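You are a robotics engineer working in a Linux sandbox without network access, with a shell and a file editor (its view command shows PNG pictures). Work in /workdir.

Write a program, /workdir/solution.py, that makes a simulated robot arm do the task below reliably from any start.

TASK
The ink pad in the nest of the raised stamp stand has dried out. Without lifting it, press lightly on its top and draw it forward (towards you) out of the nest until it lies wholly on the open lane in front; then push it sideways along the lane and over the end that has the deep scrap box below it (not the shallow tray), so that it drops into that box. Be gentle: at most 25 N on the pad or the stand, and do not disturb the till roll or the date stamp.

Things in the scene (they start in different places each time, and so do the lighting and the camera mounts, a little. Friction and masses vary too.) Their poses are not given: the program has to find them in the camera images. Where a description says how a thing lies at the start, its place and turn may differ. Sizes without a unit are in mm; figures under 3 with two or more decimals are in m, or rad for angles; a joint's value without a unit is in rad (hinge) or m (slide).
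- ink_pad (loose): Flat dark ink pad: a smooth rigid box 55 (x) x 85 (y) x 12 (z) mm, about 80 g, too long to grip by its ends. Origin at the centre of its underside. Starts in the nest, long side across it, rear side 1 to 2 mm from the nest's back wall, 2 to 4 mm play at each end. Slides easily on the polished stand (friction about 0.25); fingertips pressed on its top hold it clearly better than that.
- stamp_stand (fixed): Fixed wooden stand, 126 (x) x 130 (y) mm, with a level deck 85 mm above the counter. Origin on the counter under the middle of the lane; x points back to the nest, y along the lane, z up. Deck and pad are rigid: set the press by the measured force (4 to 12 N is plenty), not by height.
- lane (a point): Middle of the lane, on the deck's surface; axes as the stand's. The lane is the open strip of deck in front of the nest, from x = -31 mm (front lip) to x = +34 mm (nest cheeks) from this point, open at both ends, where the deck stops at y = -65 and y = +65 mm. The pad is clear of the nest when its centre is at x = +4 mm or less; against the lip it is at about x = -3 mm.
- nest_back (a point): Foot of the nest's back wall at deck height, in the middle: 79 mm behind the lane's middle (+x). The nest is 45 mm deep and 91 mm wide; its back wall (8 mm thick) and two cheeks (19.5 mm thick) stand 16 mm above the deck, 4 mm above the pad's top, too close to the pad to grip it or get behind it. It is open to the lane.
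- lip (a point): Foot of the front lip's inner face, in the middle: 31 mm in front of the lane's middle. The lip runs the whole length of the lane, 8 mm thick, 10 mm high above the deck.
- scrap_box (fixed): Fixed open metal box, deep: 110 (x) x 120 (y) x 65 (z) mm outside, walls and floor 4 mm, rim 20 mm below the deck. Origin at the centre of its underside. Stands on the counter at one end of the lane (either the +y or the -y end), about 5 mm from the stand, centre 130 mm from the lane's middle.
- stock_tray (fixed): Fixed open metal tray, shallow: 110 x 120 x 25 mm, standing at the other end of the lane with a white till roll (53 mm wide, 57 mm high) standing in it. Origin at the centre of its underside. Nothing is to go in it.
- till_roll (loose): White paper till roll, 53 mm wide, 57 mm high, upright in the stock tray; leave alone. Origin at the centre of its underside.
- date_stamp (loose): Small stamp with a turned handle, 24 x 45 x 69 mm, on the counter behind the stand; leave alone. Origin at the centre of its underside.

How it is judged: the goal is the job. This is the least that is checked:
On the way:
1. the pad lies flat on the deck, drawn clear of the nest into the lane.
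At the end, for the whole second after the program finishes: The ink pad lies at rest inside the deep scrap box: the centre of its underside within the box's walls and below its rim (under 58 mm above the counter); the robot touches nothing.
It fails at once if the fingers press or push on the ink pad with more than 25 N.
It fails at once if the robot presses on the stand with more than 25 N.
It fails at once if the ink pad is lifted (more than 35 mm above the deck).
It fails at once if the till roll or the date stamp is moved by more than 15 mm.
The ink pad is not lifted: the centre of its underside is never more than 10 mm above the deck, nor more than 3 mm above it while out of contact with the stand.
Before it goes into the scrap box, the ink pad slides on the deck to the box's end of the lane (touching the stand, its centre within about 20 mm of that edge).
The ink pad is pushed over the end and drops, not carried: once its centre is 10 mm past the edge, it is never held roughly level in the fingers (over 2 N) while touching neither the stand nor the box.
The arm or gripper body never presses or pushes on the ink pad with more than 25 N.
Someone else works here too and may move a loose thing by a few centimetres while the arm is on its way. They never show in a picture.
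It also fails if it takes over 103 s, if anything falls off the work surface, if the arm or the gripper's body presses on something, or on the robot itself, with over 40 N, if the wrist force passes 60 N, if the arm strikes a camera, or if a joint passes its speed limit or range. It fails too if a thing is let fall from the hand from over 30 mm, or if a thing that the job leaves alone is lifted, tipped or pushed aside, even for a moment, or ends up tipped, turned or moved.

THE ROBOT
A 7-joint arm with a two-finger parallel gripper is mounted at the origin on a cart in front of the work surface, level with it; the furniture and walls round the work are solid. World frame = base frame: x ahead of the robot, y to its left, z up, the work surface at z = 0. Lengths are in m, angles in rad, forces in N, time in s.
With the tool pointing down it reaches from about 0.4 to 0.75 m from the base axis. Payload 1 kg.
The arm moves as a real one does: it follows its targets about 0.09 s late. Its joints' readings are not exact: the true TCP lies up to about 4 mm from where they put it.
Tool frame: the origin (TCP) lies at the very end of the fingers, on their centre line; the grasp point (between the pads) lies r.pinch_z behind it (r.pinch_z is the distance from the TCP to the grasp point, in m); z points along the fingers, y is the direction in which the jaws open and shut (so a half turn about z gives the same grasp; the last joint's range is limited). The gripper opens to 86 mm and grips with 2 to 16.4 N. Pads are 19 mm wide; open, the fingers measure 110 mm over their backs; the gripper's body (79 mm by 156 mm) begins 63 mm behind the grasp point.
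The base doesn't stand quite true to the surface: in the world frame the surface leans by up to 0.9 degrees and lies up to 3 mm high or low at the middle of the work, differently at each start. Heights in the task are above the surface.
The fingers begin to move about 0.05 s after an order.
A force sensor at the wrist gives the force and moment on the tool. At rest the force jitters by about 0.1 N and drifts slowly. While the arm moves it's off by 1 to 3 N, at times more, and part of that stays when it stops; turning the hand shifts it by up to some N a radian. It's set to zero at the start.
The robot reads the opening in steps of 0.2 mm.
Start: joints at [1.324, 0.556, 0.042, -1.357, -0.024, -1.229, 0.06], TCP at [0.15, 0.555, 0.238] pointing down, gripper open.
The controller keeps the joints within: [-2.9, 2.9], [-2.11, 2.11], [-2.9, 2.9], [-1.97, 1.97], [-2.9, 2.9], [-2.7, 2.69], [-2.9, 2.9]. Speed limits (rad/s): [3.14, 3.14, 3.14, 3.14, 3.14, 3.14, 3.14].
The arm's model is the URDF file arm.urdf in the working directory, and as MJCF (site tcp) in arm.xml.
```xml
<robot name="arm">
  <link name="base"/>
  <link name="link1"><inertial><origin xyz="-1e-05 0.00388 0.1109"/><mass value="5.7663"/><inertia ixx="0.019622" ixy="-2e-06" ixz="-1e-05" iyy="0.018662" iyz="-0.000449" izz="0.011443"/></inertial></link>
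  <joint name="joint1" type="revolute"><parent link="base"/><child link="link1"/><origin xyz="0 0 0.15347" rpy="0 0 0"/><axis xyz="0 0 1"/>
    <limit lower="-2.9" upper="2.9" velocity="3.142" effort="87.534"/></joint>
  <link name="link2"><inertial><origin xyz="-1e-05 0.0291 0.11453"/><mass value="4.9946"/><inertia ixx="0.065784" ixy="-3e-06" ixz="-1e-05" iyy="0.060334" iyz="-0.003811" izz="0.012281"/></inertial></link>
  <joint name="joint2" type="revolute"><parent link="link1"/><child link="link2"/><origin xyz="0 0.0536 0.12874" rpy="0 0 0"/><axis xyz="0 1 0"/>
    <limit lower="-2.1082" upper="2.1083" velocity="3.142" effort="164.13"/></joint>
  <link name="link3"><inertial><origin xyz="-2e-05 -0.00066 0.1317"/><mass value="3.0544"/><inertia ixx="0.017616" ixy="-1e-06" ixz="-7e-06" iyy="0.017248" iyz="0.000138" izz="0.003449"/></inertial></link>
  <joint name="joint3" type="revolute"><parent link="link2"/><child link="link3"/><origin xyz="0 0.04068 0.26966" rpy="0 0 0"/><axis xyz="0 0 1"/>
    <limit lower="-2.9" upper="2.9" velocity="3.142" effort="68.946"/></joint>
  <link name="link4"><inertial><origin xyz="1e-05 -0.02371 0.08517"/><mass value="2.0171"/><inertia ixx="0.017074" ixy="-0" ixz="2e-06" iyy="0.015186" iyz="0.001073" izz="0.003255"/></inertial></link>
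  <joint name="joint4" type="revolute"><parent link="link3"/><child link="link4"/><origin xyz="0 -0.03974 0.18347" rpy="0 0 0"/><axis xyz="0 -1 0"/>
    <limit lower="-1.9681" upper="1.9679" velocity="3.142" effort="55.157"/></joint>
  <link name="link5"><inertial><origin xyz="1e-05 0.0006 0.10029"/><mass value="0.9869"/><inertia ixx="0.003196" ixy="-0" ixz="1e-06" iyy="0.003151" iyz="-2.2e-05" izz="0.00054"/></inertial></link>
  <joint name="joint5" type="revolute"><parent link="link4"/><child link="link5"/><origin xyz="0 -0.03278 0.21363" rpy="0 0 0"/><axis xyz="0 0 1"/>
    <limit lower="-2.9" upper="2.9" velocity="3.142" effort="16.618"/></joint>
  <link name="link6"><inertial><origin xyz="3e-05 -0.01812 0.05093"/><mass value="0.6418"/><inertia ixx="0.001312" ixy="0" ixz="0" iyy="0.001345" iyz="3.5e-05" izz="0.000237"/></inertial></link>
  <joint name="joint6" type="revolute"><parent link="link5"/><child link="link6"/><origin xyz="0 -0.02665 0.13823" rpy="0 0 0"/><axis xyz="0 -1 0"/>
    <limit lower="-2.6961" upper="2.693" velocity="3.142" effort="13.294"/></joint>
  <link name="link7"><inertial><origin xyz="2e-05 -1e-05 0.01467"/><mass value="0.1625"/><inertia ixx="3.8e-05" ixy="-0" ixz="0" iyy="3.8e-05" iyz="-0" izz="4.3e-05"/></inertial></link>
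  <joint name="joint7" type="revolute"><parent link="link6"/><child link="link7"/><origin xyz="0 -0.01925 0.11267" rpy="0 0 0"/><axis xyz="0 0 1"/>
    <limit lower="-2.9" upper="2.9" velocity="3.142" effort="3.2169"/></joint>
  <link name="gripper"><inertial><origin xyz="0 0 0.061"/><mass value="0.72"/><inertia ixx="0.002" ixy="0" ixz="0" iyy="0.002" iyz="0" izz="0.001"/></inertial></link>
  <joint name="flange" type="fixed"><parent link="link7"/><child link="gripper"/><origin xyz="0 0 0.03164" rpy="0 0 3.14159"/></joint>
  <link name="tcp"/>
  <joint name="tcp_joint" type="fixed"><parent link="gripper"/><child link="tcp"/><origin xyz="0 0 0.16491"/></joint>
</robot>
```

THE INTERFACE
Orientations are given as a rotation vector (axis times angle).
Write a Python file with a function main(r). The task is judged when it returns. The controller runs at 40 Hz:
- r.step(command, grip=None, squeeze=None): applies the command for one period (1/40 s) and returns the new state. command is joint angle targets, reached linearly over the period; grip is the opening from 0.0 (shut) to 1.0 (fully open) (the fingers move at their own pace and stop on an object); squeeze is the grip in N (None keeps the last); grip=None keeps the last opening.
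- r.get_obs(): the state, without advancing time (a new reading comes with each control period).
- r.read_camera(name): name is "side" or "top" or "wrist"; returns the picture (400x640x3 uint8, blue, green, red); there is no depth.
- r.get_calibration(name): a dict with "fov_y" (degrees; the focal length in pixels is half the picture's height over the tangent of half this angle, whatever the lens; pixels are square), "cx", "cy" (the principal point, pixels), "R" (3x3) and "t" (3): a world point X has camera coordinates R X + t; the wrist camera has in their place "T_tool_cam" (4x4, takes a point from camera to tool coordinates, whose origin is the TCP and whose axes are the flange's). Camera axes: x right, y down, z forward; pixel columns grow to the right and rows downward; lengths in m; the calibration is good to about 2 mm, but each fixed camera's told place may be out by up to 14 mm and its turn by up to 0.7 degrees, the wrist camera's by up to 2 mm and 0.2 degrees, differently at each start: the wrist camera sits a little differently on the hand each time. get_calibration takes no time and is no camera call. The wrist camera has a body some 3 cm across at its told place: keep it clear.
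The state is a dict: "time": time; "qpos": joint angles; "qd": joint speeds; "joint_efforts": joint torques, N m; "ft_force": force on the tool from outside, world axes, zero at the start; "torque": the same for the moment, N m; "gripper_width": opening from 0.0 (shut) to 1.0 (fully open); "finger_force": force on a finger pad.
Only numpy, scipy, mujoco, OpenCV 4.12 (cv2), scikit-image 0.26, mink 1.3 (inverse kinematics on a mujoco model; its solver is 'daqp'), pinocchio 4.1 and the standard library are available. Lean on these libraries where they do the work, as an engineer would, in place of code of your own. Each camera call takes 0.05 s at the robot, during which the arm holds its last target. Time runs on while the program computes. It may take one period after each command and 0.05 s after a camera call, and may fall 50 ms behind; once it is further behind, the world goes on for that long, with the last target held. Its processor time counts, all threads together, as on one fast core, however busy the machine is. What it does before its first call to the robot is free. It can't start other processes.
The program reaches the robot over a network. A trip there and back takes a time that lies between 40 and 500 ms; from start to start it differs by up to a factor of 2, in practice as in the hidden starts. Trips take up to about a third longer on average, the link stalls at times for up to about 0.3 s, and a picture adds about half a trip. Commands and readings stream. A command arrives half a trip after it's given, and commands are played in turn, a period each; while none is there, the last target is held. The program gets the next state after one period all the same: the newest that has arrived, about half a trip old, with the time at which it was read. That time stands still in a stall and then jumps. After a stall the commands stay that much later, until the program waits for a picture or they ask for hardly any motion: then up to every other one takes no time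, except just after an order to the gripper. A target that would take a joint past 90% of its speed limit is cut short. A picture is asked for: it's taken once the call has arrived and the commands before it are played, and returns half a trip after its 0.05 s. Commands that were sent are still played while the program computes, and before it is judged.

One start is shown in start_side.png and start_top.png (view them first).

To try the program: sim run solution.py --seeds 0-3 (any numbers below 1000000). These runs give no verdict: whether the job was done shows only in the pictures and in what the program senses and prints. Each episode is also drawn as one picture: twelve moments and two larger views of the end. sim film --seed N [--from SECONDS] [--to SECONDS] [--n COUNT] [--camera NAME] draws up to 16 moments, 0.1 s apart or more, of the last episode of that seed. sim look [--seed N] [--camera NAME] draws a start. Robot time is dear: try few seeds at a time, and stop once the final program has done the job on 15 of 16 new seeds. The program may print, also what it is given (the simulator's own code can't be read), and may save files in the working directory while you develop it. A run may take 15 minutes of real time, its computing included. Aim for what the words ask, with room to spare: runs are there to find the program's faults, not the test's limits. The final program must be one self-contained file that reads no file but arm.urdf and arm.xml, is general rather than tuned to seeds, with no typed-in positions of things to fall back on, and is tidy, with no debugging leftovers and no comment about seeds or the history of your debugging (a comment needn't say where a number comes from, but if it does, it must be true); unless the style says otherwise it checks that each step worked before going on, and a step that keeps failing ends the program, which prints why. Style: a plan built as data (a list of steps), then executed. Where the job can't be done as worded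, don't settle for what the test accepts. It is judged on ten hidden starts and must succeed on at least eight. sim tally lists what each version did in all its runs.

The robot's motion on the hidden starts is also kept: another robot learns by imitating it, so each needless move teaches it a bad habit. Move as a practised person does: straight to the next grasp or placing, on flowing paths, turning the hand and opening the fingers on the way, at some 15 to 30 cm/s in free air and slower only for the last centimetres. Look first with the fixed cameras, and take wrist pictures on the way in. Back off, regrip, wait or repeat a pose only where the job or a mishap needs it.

View /workdir/start_side.png

View /workdir/start_top.png

```bash
cd /workdir; ls -la; cat arm.xml; sim --help; sim run --help; sim look --help; nproc
```

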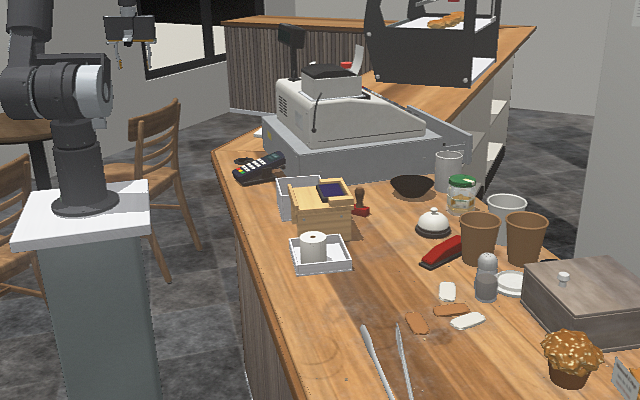

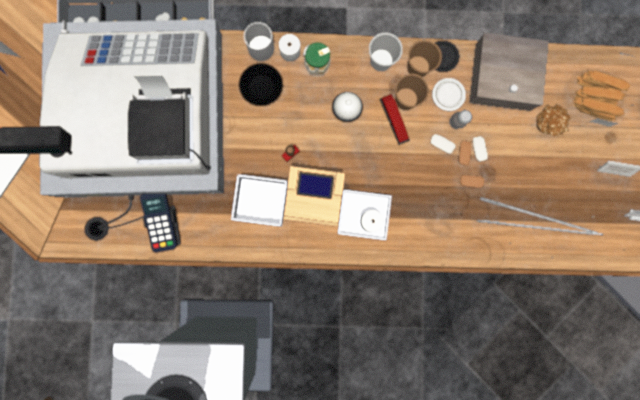

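```text
total 852
drwxr-xr-x  3 agent agent   4096 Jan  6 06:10 .
drwxr-xr-x 23 root  root    4096 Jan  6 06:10 ..
-rw-r--r--  1 agent agent   3485 Jan  1  1970 arm.urdf
-rw-r--r--  1 agent agent   2420 Jan  1  1970 arm.xml
drwxr-xr-x  2 agent agent   4096 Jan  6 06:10 pics
-rw-r--r--  1 agent agent 422275 Jan  1  1970 start_side.png
-rw-r--r--  1 agent agent 421949 Jan  1  1970 start_top.png
<mujoco model="arm">
  <compiler angle="radian" eulerseq="XYZ"/>
  <worldbody>
    <body name="link1" pos="0 0 0.15347" euler="0 0 0">
      <joint name="joint1" axis="0 0 1" range="-2.9 2.9" armature="1.2"/>
      <inertial pos="-1e-05 0.00388 0.1109" mass="5.7663" fullinertia="0.019622 0.018662 0.011443 -2e-06 -1e-05 -0.000449"/>
      <body name="link2" pos="0 0.0536 0.12874" euler="0 0 0">
        <joint name="joint2" axis="0 1 0" range="-2.1082 2.1083" armature="2.99"/>
        <inertial pos="-1e-05 0.0291 0.11453" mass="4.9946" fullinertia="0.065784 0.060334 0.012281 -3e-06 -1e-05 -0.003811"/>
        <body name="link3" pos="0 0.04068 0.26966" euler="0 0 0">
          <joint name="joint3" axis="0 0 1" range="-2.9 2.9" armature="0.602"/>
          <inertial pos="-2e-05 -0.00066 0.1317" mass="3.0544" fullinertia="0.017616 0.017248 0.003449 -1e-06 -7e-06 0.000138"/>
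          <body name="link4" pos="0 -0.03974 0.18347" euler="0 0 0">
            <joint name="joint4" axis="0 -1 0" range="-1.9681 1.9679" armature="0.567"/>
            <inertial pos="1e-05 -0.02371 0.08517" mass="2.0171" fullinertia="0.017074 0.015186 0.003255 -0 2e-06 0.001073"/>
            <body name="link5" pos="0 -0.03278 0.21363" euler="0 0 0">
              <joint name="joint5" axis="0 0 1" range="-2.9 2.9" armature="0.107"/>
              <inertial pos="1e-05 0.0006 0.10029" mass="0.9869" fullinertia="0.003196 0.003151 0.00054 -0 1e-06 -2.2e-05"/>
              <body name="link6" pos="0 -0.02665 0.13823" euler="0 0 0">
                <joint name="joint6" axis="0 -1 0" range="-2.6961 2.693" armature="0.075"/>
                <inertial pos="3e-05 -0.01812 0.05093" mass="0.6418" fullinertia="0.001312 0.001345 0.000237 0 0 3.5e-05"/>
                <body name="link7" pos="0 -0.01925 0.11267" euler="0 0 0">
                  <joint name="joint7" axis="0 0 1" range="-2.9 2.9" armature="0.00458"/>
                  <inertial pos="2e-05 -1e-05 0.01467" mass="0.1625" fullinertia="3.8e-05 3.8e-05 4.3e-05 -0 0 -0"/>
                  <body name="gripper" pos="0 0 0.03164" euler="0 0 3.14159">
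                    <inertial pos="0 0 0.061" mass="0.72" diaginertia="0.002 0.002 0.001"/>
                    <site name="tcp" pos="0 0 0.16491"/>
                  </body>
                </body>
              </body>
            </body>
          </body>
        </body>
      </body>
    </body>
  </worldbody>
</mujoco>usage: sim [-h] {run,look,film,tally} ...

positional arguments:
  {run,look,film,tally}

options:
  -h, --help            show this help message and exit
usage: sim run [-h] [--seeds SEEDS] [--film] program

positional arguments:
  program

options:
  -h, --help     show this help message and exit
  --seeds SEEDS
  --film
usage: sim look [-h] [--seed SEED] [--camera CAMERA]

options:
  -h, --help       show this help message and exit
  --seed SEED
  --camera CAMERA
4
```

```bash
cd /workdir; for s in 1 2 3; do sim look --seed $s; done; sim look --seed 1 --camera wrist; ls pics; sim tally
```

```text
picture: /workdir/pics/look_1.png
picture: /workdir/pics/look_2.png
picture: /workdir/pics/look_3.png
picture: /workdir/pics/look_4.png
look_1.png
look_2.png
look_3.png
look_4.png
no runs yet
```

View /workdir/pics/look_1.png

View /workdir/pics/look_2.png

View /workdir/pics/look_4.png

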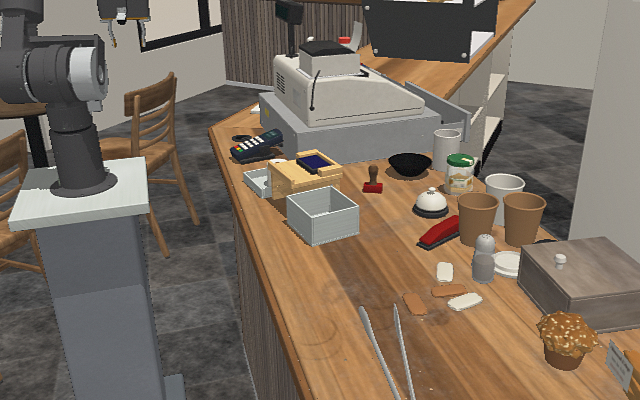

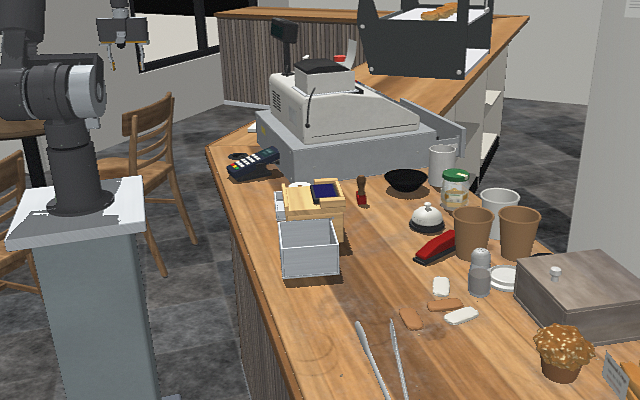

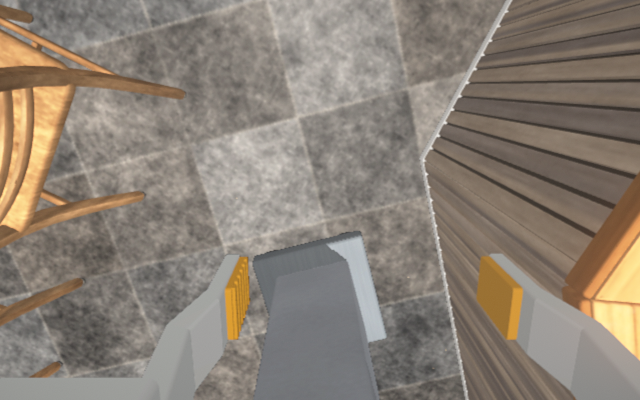

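```bash
cd /workdir; mkdir -p data; cat > grab.py <<'E'
import numpy as np, pickle, time, os
def main(r):
    d={}
    o=r.get_obs(); print(o, r.pinch_z, [a for a in dir(r) if a[0]!='_'])
    for n in ('top','side','wrist'):
        d[n]=r.read_camera(n); d[n+'_cal']=r.get_calibration(n); print(r.get_obs()['time'])
    print({k:v for k,v in d.items() if 'cal' in k})
    d['obs']=o
    pickle.dump(d,open('data/start_%d.pkl'%int(time.time()*1000),'wb'))
E
sim run grab.py --seeds 0-7 | cut -c1-900 | head -80; ls data
```

```text
seed 0: ran (3.45 s)
  peaks (forces smoothed over 0.04 s; joint_speed as a share of its limit): {'wrist_N': 0.91, 'joint_speed': 0.01}
  printed:
    {'time': 0.0, 'qpos': array([ 1.32358572,  0.56665513,  0.04382376, -1.35829011, -0.02138343,
           -1.22934942,  0.06032442]), 'qd': array([-0.00461066,  0.00937688, -0.00036013, -0.00491351,  0.00220492,
            0.0050719 ,  0.00019197]), 'joint_efforts': array([-1.10180432e-01, -3.01144423e+01, -1.80970025e+00,  1.23442066e+01,
           -6.24584434e-01, -4.83030198e-02,  2.43280904e-02]), 'ft_force': array([0., 0., 0.]), 'torque': array([-0.00171208, -0.00110744, -0.00257524]), 'finger_force': 0.0, 'gripper_width': 1.0001636661211128} 0.0115 ['MotionError', 'get_calibration', 'get_obs', 'pinch_z', 'read_camera', 'step']
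    0.5167
    1.225
    1.9167
    {'top_cal': {'fov_y': 39.275445392963, 'cx': 317.77678462451945, 'cy': 188.01547497019396, 'R': array([[-0.00303244, -0.9999703 , -0.00708581],
           [-0.99381195,  0.00380039, -0.11101063],
           [ 0.11103426,  0.00670533, -0.99379396]]), 't': array([-0.31616052,  0.57035008,  1.33827847])}, 'side_cal': {'fov_y': 36.84472804428905, 'cx': 332.2837567779067, 'cy': 185.45746146848694, 'R': array([[ 0.94926334, -0.31294498, -0.03105722],
           [-0.14240505, -0.33969628, -0.92969202],
           [ 0.28039243,  0.88694525, -0.36702617]]), 't': array([-0.61784941,  0.03477988,  1.49270283])}, 'wrist_cal': {'fov_y': 50.85435632582321, 'cx': 316.93288264259695, 'cy': 199.23578140298173, 'T_tool_cam': array([[-9.19071606e-04, -9.66260328e-01, -2.57565785e-01,
             6.79261900e-02],
           [ 9.99999331e-01, -7.07009383e-04, -9.15944142e-04,
            -1.88943269e-02],
           [ 7.02939061e-04, -2.57566455e-01,  9.66260331e-01,
            -1.44645474e-01],
           [ 0.00000000e+00,  0.00000000e+00,  0.00000000e+00,
             1.00000000e+00]])}}
seed 1: ran (3.68 s)
  peaks (forces smoothed over 0.04 s; joint_speed as a share of its limit): {'wrist_N': 0.12, 'joint_speed': 0.0}
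  printed:
    {'time': 0.0, 'qpos': array([ 1.32384469,  0.55587745,  0.04366248, -1.36547388, -0.02154323,
           -1.22928229,  0.06029505]), 'qd': array([-0.00764777, -0.00062713, -0.00164298,  0.00170425, -0.00075944,
            0.0011876 ,  0.00058221]), 'joint_efforts': array([-4.10168459e-01, -3.98857820e+01, -1.83974628e+00,  9.04433900e+00,
           -6.24191277e-01, -9.60978223e-03,  2.38085038e-02]), 'ft_force': array([0., 0., 0.]), 'torque': array([ 0.00254127, -0.00581432,  0.00172022]), 'finger_force': 0.0, 'gripper_width': 1.0001636661211128} 0.0115 ['MotionError', 'get_calibration', 'get_obs', 'pinch_z', 'read_camera', 'step']
    0.525
    1.3083
    2.1417
    {'top_cal': {'fov_y': 39.275445392963, 'cx': 317.77678462451945, 'cy': 188.01547497019396, 'R': array([[-1.89553831e-02, -9.99820055e-01,  7.41934966e-04],
           [-9.96993272e-01,  1.88460157e-02, -7.51614424e-02],
           [ 7.51339350e-02, -2.16441810e-03, -9.97171102e-01]]), 't': array([-0.31514777,  0.53234337,  1.34248166])}, 'side_cal': {'fov_y': 36.84472804428905, 'cx': 332.2837567779067, 'cy': 185.45746146848694, 'R': array([[ 0.95269386, -0.30296318, -0.02424293],
           [-0.14614901, -0.386717  , -0.91054403],
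           [ 0.26648616,  0.87101279, -0.41270068]]), 't': array([-0.62738509, -0.00568719,  1.49692013])}, 'wrist_cal': {'fov_y': 50.85435632582321, 'cx': 316.93288264259695, 'cy': 199.23578140298173, 'T_tool_cam': array([[-9.19071606e-04, -9.66260328e-01, -2.57565785e-01,
             6.79262517e-02],
           [ 9.99999331e-01, -7.07009383e-04, -9.15944142e-04,
            -1.88948504e-02],
           [ 7.02939061e-04, -2.57566455e-01,  9.66260331e-01,
            -1.44646251e-01],
           [ 0.00000000e+00,  0.00000000e+00,  0.00000000e+00,
             1.00000000e+00]])}}
seed 2: ran (2.65 s)
  peaks (forces smoothed over 0.04 s; joint_speed as a share of its limit): {'wrist_N': 1.51, 'joint_speed': 0.01}
  printed:
    {'time': 0.0, 'qpos': array([ 1.32352701,  0.56707471,  0.04389093, -1.36623635, -0.02129965,
           -1.22925222,  0.06030346]), 'qd': array([-0.00108738,  0.00993472,  0.00247739, -0.00749636,  0.00162768,
            0.00052989,  0.00056711]), 'joint_efforts': array([ 5.21436100e-02, -3.01231399e+01, -1.77610922e+00,  8.82776952e+00,
           -6.11496203e-01, -6.73458479e-02, -3.86030086e-03]), 'ft_force': array([0., 0., 0.]), 'torque': array([ 0.00064001,  0.00333898, -0.00181853]), 'finger_force': 0.0, 'gripper_width': 1.0001636661211128} 0.0115 ['MotionError', 'get_calibration', 'get_obs', 'pinch_z', 'read_camera', 'step']
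    0.3167
    0.7667
    1.2167
    {'top_cal': {'fov_y': 39.275445392963, 'cx': 317.77678462451945, 'cy': 188.01547497019396, 'R': array([[-0.03051484, -0.99935998, -0.01866773],
           [-0.99295102,  0.03244858, -0.11399719],
           [ 0.11452997,  0.01505753, -0.99330567]]), 't': array([-0.31070659,  0.56609125,  1.36453063])}, 'side_cal': {'fov_y': 36.84472804428905, 'cx': 332.2837567779067, 'cy': 185.45746146848694, 'R': array([[ 0.95356266, -0.30085265, -0.01435049],
           [-0.12054919, -0.33755473, -0.93355487],
           [ 0.27601839,  0.89193301, -0.35814712]]), 't': array([-0.63107621,  0.05317964,  1.49211554])}, 'wrist_cal': {'fov_y': 50.85435632582321, 'cx': 316.93288264259695, 'cy': 199.23578140298173, 'T_tool_cam': array([[-9.19071606e-04, -9.66260328e-01, -2.57565785e-01,
             6.79251424e-02],
           [ 9.99999331e-01, -7.07009383e-04, -9.15944142e-04,
            -1.88961982e-02],
           [ 7.02939061e-04, -2.57566455e-01,  9.66260331e-01,
            -1.44646801e-01],
           [ 0.00000000e+00,  0.00000000e+00,  0.00000000e+00,
             1.00000000e+00]])}}
seed 3: ran (2.83 s)
  peaks (forces smoothed over 0.04 s; joint_speed as a share of its limit): {'wrist_N': 0.2, 'joint_speed': 0.0}
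  printed:
    {'time': 0.0, 'qpos': array([ 1.32313141,  0.55588248,  0.04338162, -1.3571413 , -0.02172901,
           -1.22930406,  0.06030783]), 'qd': array([-0.00334577,  0.00064885, -0.00237021,  0.00033118, -0.00156391,
           -0.00079619,  0.00025004]), 'joint_efforts': array([ 3.95723795e-01, -4.02602809e+01, -1.58142162e+00,  1.24903800e+01,
           -5.96081716e-01, -6.96669384e-03,  2.95501531e-02]), 'ft_force': array([0., 0., 0.]), 'torque': array([-0.00169133, -0.00235125, -0.00359547]), 'finger_force': 0.0, 'gripper_width': 1.0001636661211128} 0.0115 ['MotionError', 'get_calibration', 'get_obs', 'pinch_z', 'read_camera', 'step']
    0.35
    0.8667
    1.375
    {'top_cal': {'fov_y': 39.275445392963, 'cx': 317.77678462451945, 'cy': 188.01547497019396, 'R': array([[-0.01213167, -0.99991926, -0.00378177],
           [-0.99389579,  0.01247316, -0.10961556],
           [ 0.10965388,  0.00242886, -0.99396686]]), 't': array([-0.33059095,  0.54918954,  1.35310238])}, 'side_cal': {'fov_y': 36.84472804428905, 'cx': 332.2837567779067, 'cy': 185.45746146848694, 'R': array([[ 0.95230275, -0.30196528,  0.04400506],
           [-0.07812602, -0.38066055, -0.92140864],
start_1799215919711.pkl
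start_1799215920675.pkl
start_1799215920934.pkl
start_1799215922142.pkl
start_1799215931426.pkl
start_1799215931472.pkl
start_1799215931642.pkl
start_1799215933903.pkl
```

```bash
cd /workdir; cat > v.py <<'E'
import numpy as np, pickle, glob, cv2
T=[];S=[]
for f in sorted(glob.glob('data/start_*')):
    d=pickle.load(open(f,'rb'))
    T.append(cv2.resize(d['top'][110:270,200:440],None,fx=2,fy=2,interpolation=cv2.INTER_CUBIC))
    S.append(cv2.resize(d['side'][130:290,200:440],None,fx=2,fy=2,interpolation=cv2.INTER_CUBIC))
    for n in('top','side'):
        c=d[n+'_cal']; print(n,(-c['R'].T@c['t']).round(3),end=' ')
    print()
g=lambda L:np.vstack([np.hstack(L[i:i+4]) for i in (0,4)])
cv2.imwrite('pics/t.png',np.vstack([g(T),g(S)]))
E
python v.py || python3 v.py
```

View /workdir/pics/t.png

```text
top [ 0.396 -0.349  1.414] side [ 0.196 -1.503  0.575] 
top [ 0.393 -0.341  1.404] side [ 0.164 -1.498  0.574] 
top [ 0.424 -0.322  1.379] side [ 0.198 -1.496  0.597] 
top [ 0.417 -0.327  1.391] side [ 0.173 -1.505  0.561] 
top [ 0.407 -0.348  1.413] side [ 0.179 -1.5    0.602] 
top [ 0.388 -0.346  1.402] side [ 0.197 -1.515  0.567] 
top [ 0.423 -0.323  1.375] side [ 0.185 -1.496  0.602] 
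top [ 0.396 -0.335  1.377] side [ 0.169 -1.522  0.551]
```

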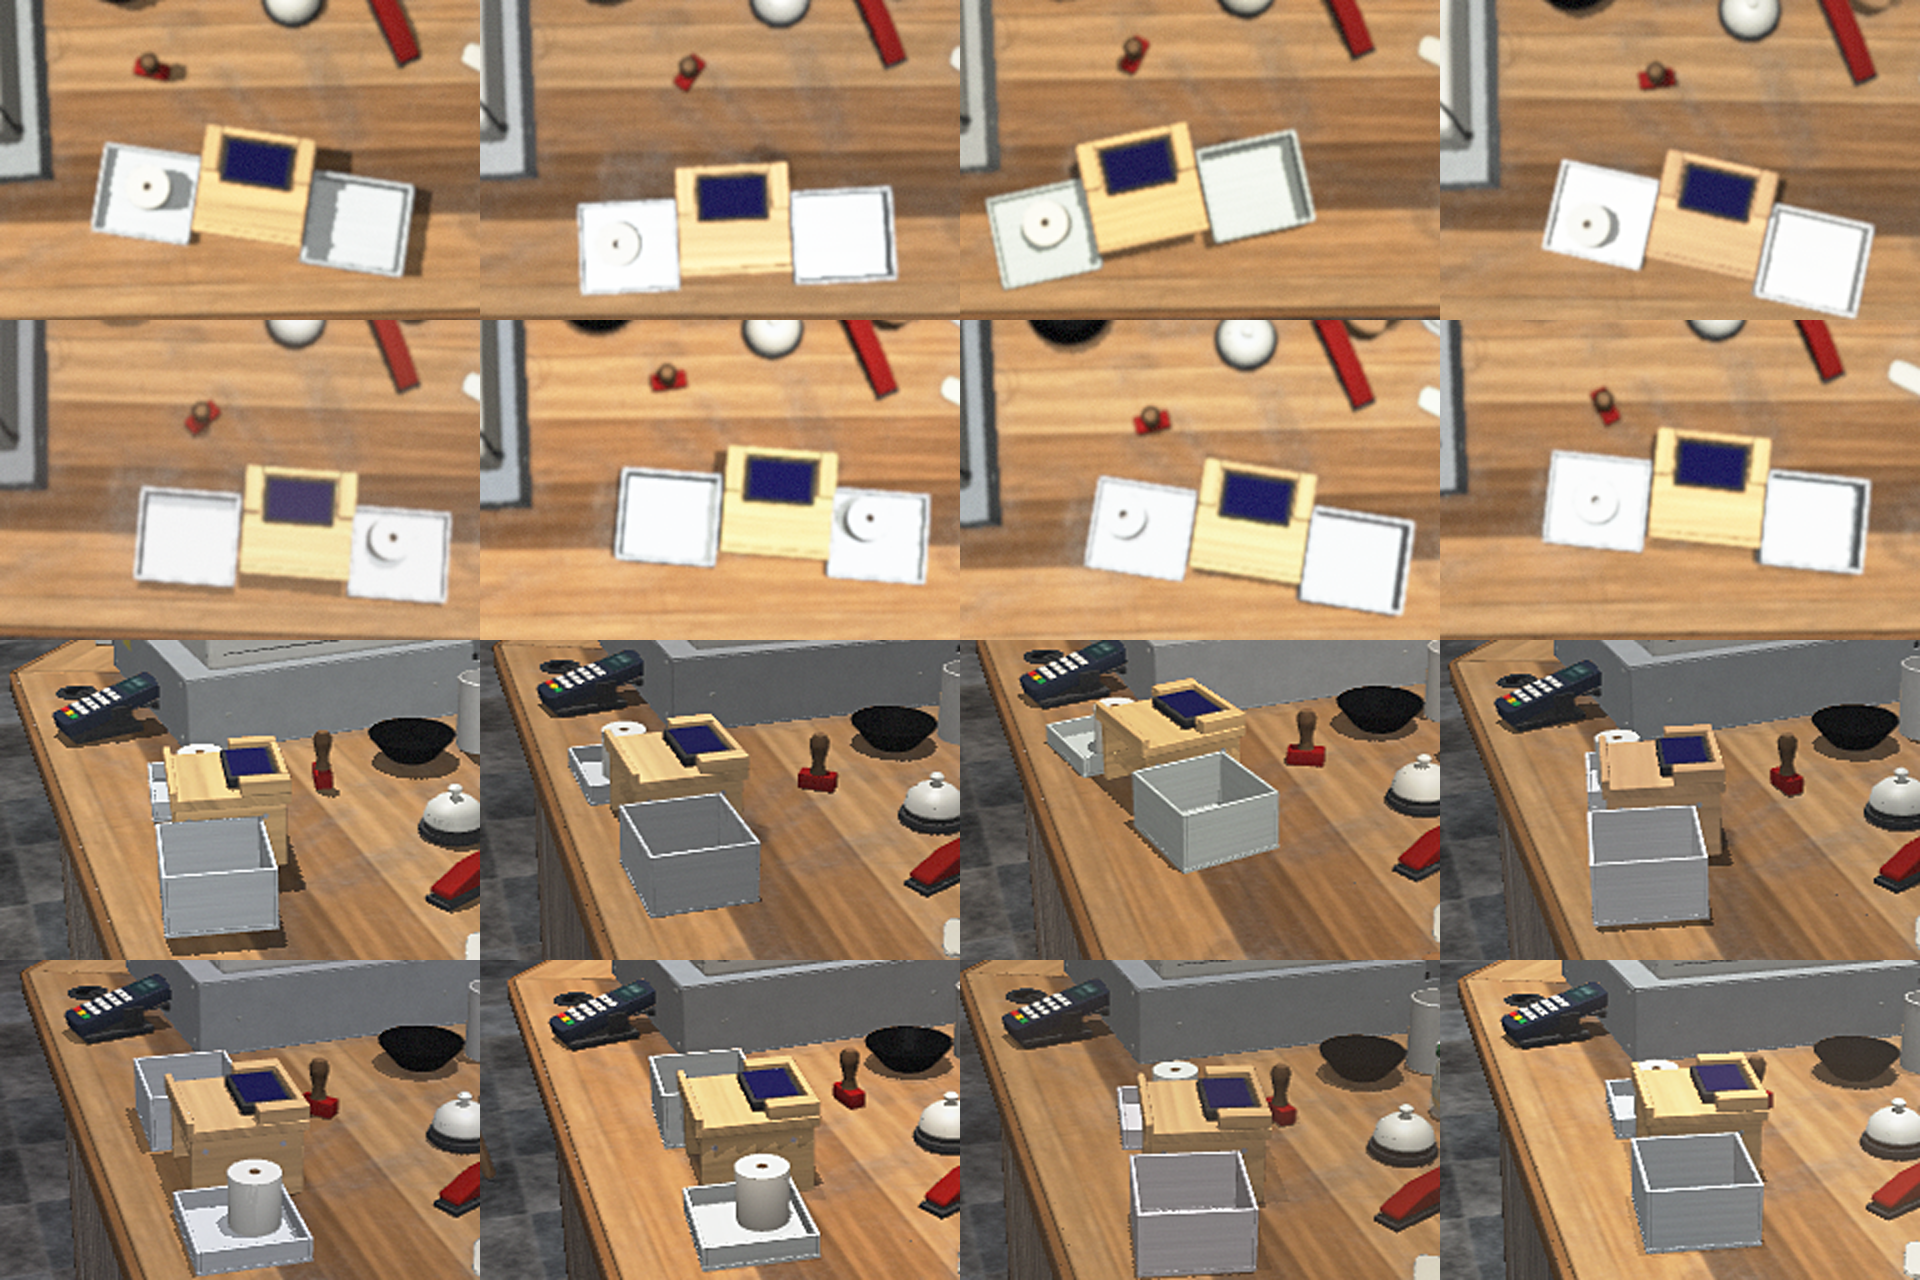

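```bash
cd /workdir; cat > t1.py <<'E'
import numpy as np, pickle, glob, cv2, mujoco
def K(c): f=200/np.tan(np.radians(c['fov_y'])/2); return np.array([[f,0,c['cx']],[0,f,c['cy']],[0,0,1]])
def bp(c,uv,z):
    uv=np.atleast_2d(uv); d=np.c_[uv,np.ones(len(uv))]@np.linalg.inv(K(c)).T@c['R']; o=-c['R'].T@c['t']
    return o+d*((z-o[2])/d[:,2:])
for f in sorted(glob.glob('data/start_*')):
    d=pickle.load(open(f,'rb')); im=cv2.GaussianBlur(d['top'],(0,0),.8).astype(float); c=d['top_cal']
    b=(im[...,0]-np.maximum(im[...,1],im[...,2]))/(im[...,0]+20)
    n,l,st,ce=cv2.connectedComponentsWithStats((b>.12).astype('u1'))
    for i in range(1,n):
        if st[i,4]>120:
            P=bp(c,np.argwhere(l==i)[:,::-1],.097)[:,:2]
            print(st[i,4],[np.round(x,1) for x in cv2.minAreaRect((P*1000).astype('f4'))],np.median(im[l==i],0).round(),np.median(b[l==i]).round(2))
    print()
m=mujoco.MjModel.from_xml_path('arm.xml');D=mujoco.MjData(m);D.qpos[:]=d['obs']['qpos'];mujoco.mj_forward(m,D);print(D.site_xpos,D.site_xmat.reshape(3,3).round(3))
cv2.imwrite('pics/t.png',np.vstack([cv2.resize(d['top'],None,fx=2,fy=2),cv2.resize(d['side'],None,fx=2,fy=2)]))
E
python t1.py
```

View /workdir/pics/t.png

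```text
181 [array([876.9, 190.4]), array([18.1, 67.1]), np.float64(76.9)] [128.  97.  77.] 0.2
607 [array([ 539.7, -353.8]), array([74.8, 45.8]), np.float64(79.5)] [82. 29. 31.] 0.5

205 [array([858.1, 172.8]), array([19.4, 70.8]), np.float64(78.9)] [130.  98.  78.] 0.21
613 [array([ 490. , -355.3]), array([45.3, 73.6]), np.float64(2.0)] [87. 31. 33.] 0.5
174 [array([483.6,  31.6]), array([52.7, 63.9]), np.float64(4.5)] [66. 53. 46.] 0.15

127 [array([857.3, 193.7]), array([17.1, 49. ]), np.float64(76.8)] [131. 101.  78.] 0.2
624 [array([ 511.8, -257.9]), array([45.1, 73.3]), np.float64(10.9)] [81. 30. 33.] 0.48

199 [array([874.4, 181.7]), array([18.7, 69. ]), np.float64(76.5)] [133. 101.  80.] 0.2
630 [array([ 519.8, -365.3]), array([74.4, 45.6]), np.float64(76.8)] [84. 31. 33.] 0.49

211 [array([857.3, 180.3]), array([19.5, 69.8]), np.float64(78.0)] [133. 100.  80.] 0.22
517 [array([ 509.5, -418.3]), array([69.7, 41.2]), np.float64(87.4)] [100.  65.  75.] 0.21

180 [array([861.5, 175.1]), array([18.4, 66.6]), np.float64(76.6)] [139. 106.  81.] 0.21
603 [array([ 540.2, -410. ]), array([73.8, 45.7]), np.float64(83.7)] [97. 33. 35.] 0.53
166 [array([488.8,  41.2]), array([51.9, 60.2]), np.float64(6.7)] [73. 60. 52.] 0.14

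221 [array([850.1, 177.8]), array([19.4, 69.3]), np.float64(75.6)] [143. 106.  83.] 0.22
638 [array([ 529.9, -404.8]), array([73.5, 45.9]), np.float64(78.8)] [95. 33. 35.] 0.53
265 [array([450.2,  36.6]), array([123.7,  54.5]), np.float64(15.1)] [73. 58. 49.] 0.15

220 [array([861.6, 186.8]), array([20. , 69.6]), np.float64(78.3)] [136. 102.  81.] 0.21
642 [array([ 549.1, -395. ]), array([74.3, 46.1]), np.float64(83.2)] [91. 30. 32.] 0.53
207 [array([486.3,  42.1]), array([53.5, 65.9]), np.float64(4.1)] [69. 55. 47.] 0.15

[[0.14841156 0.5544312  0.23156512]] [[ 0.26   0.966 -0.006]
 [ 0.965 -0.26  -0.011]
 [-0.012 -0.003 -1.   ]]
```

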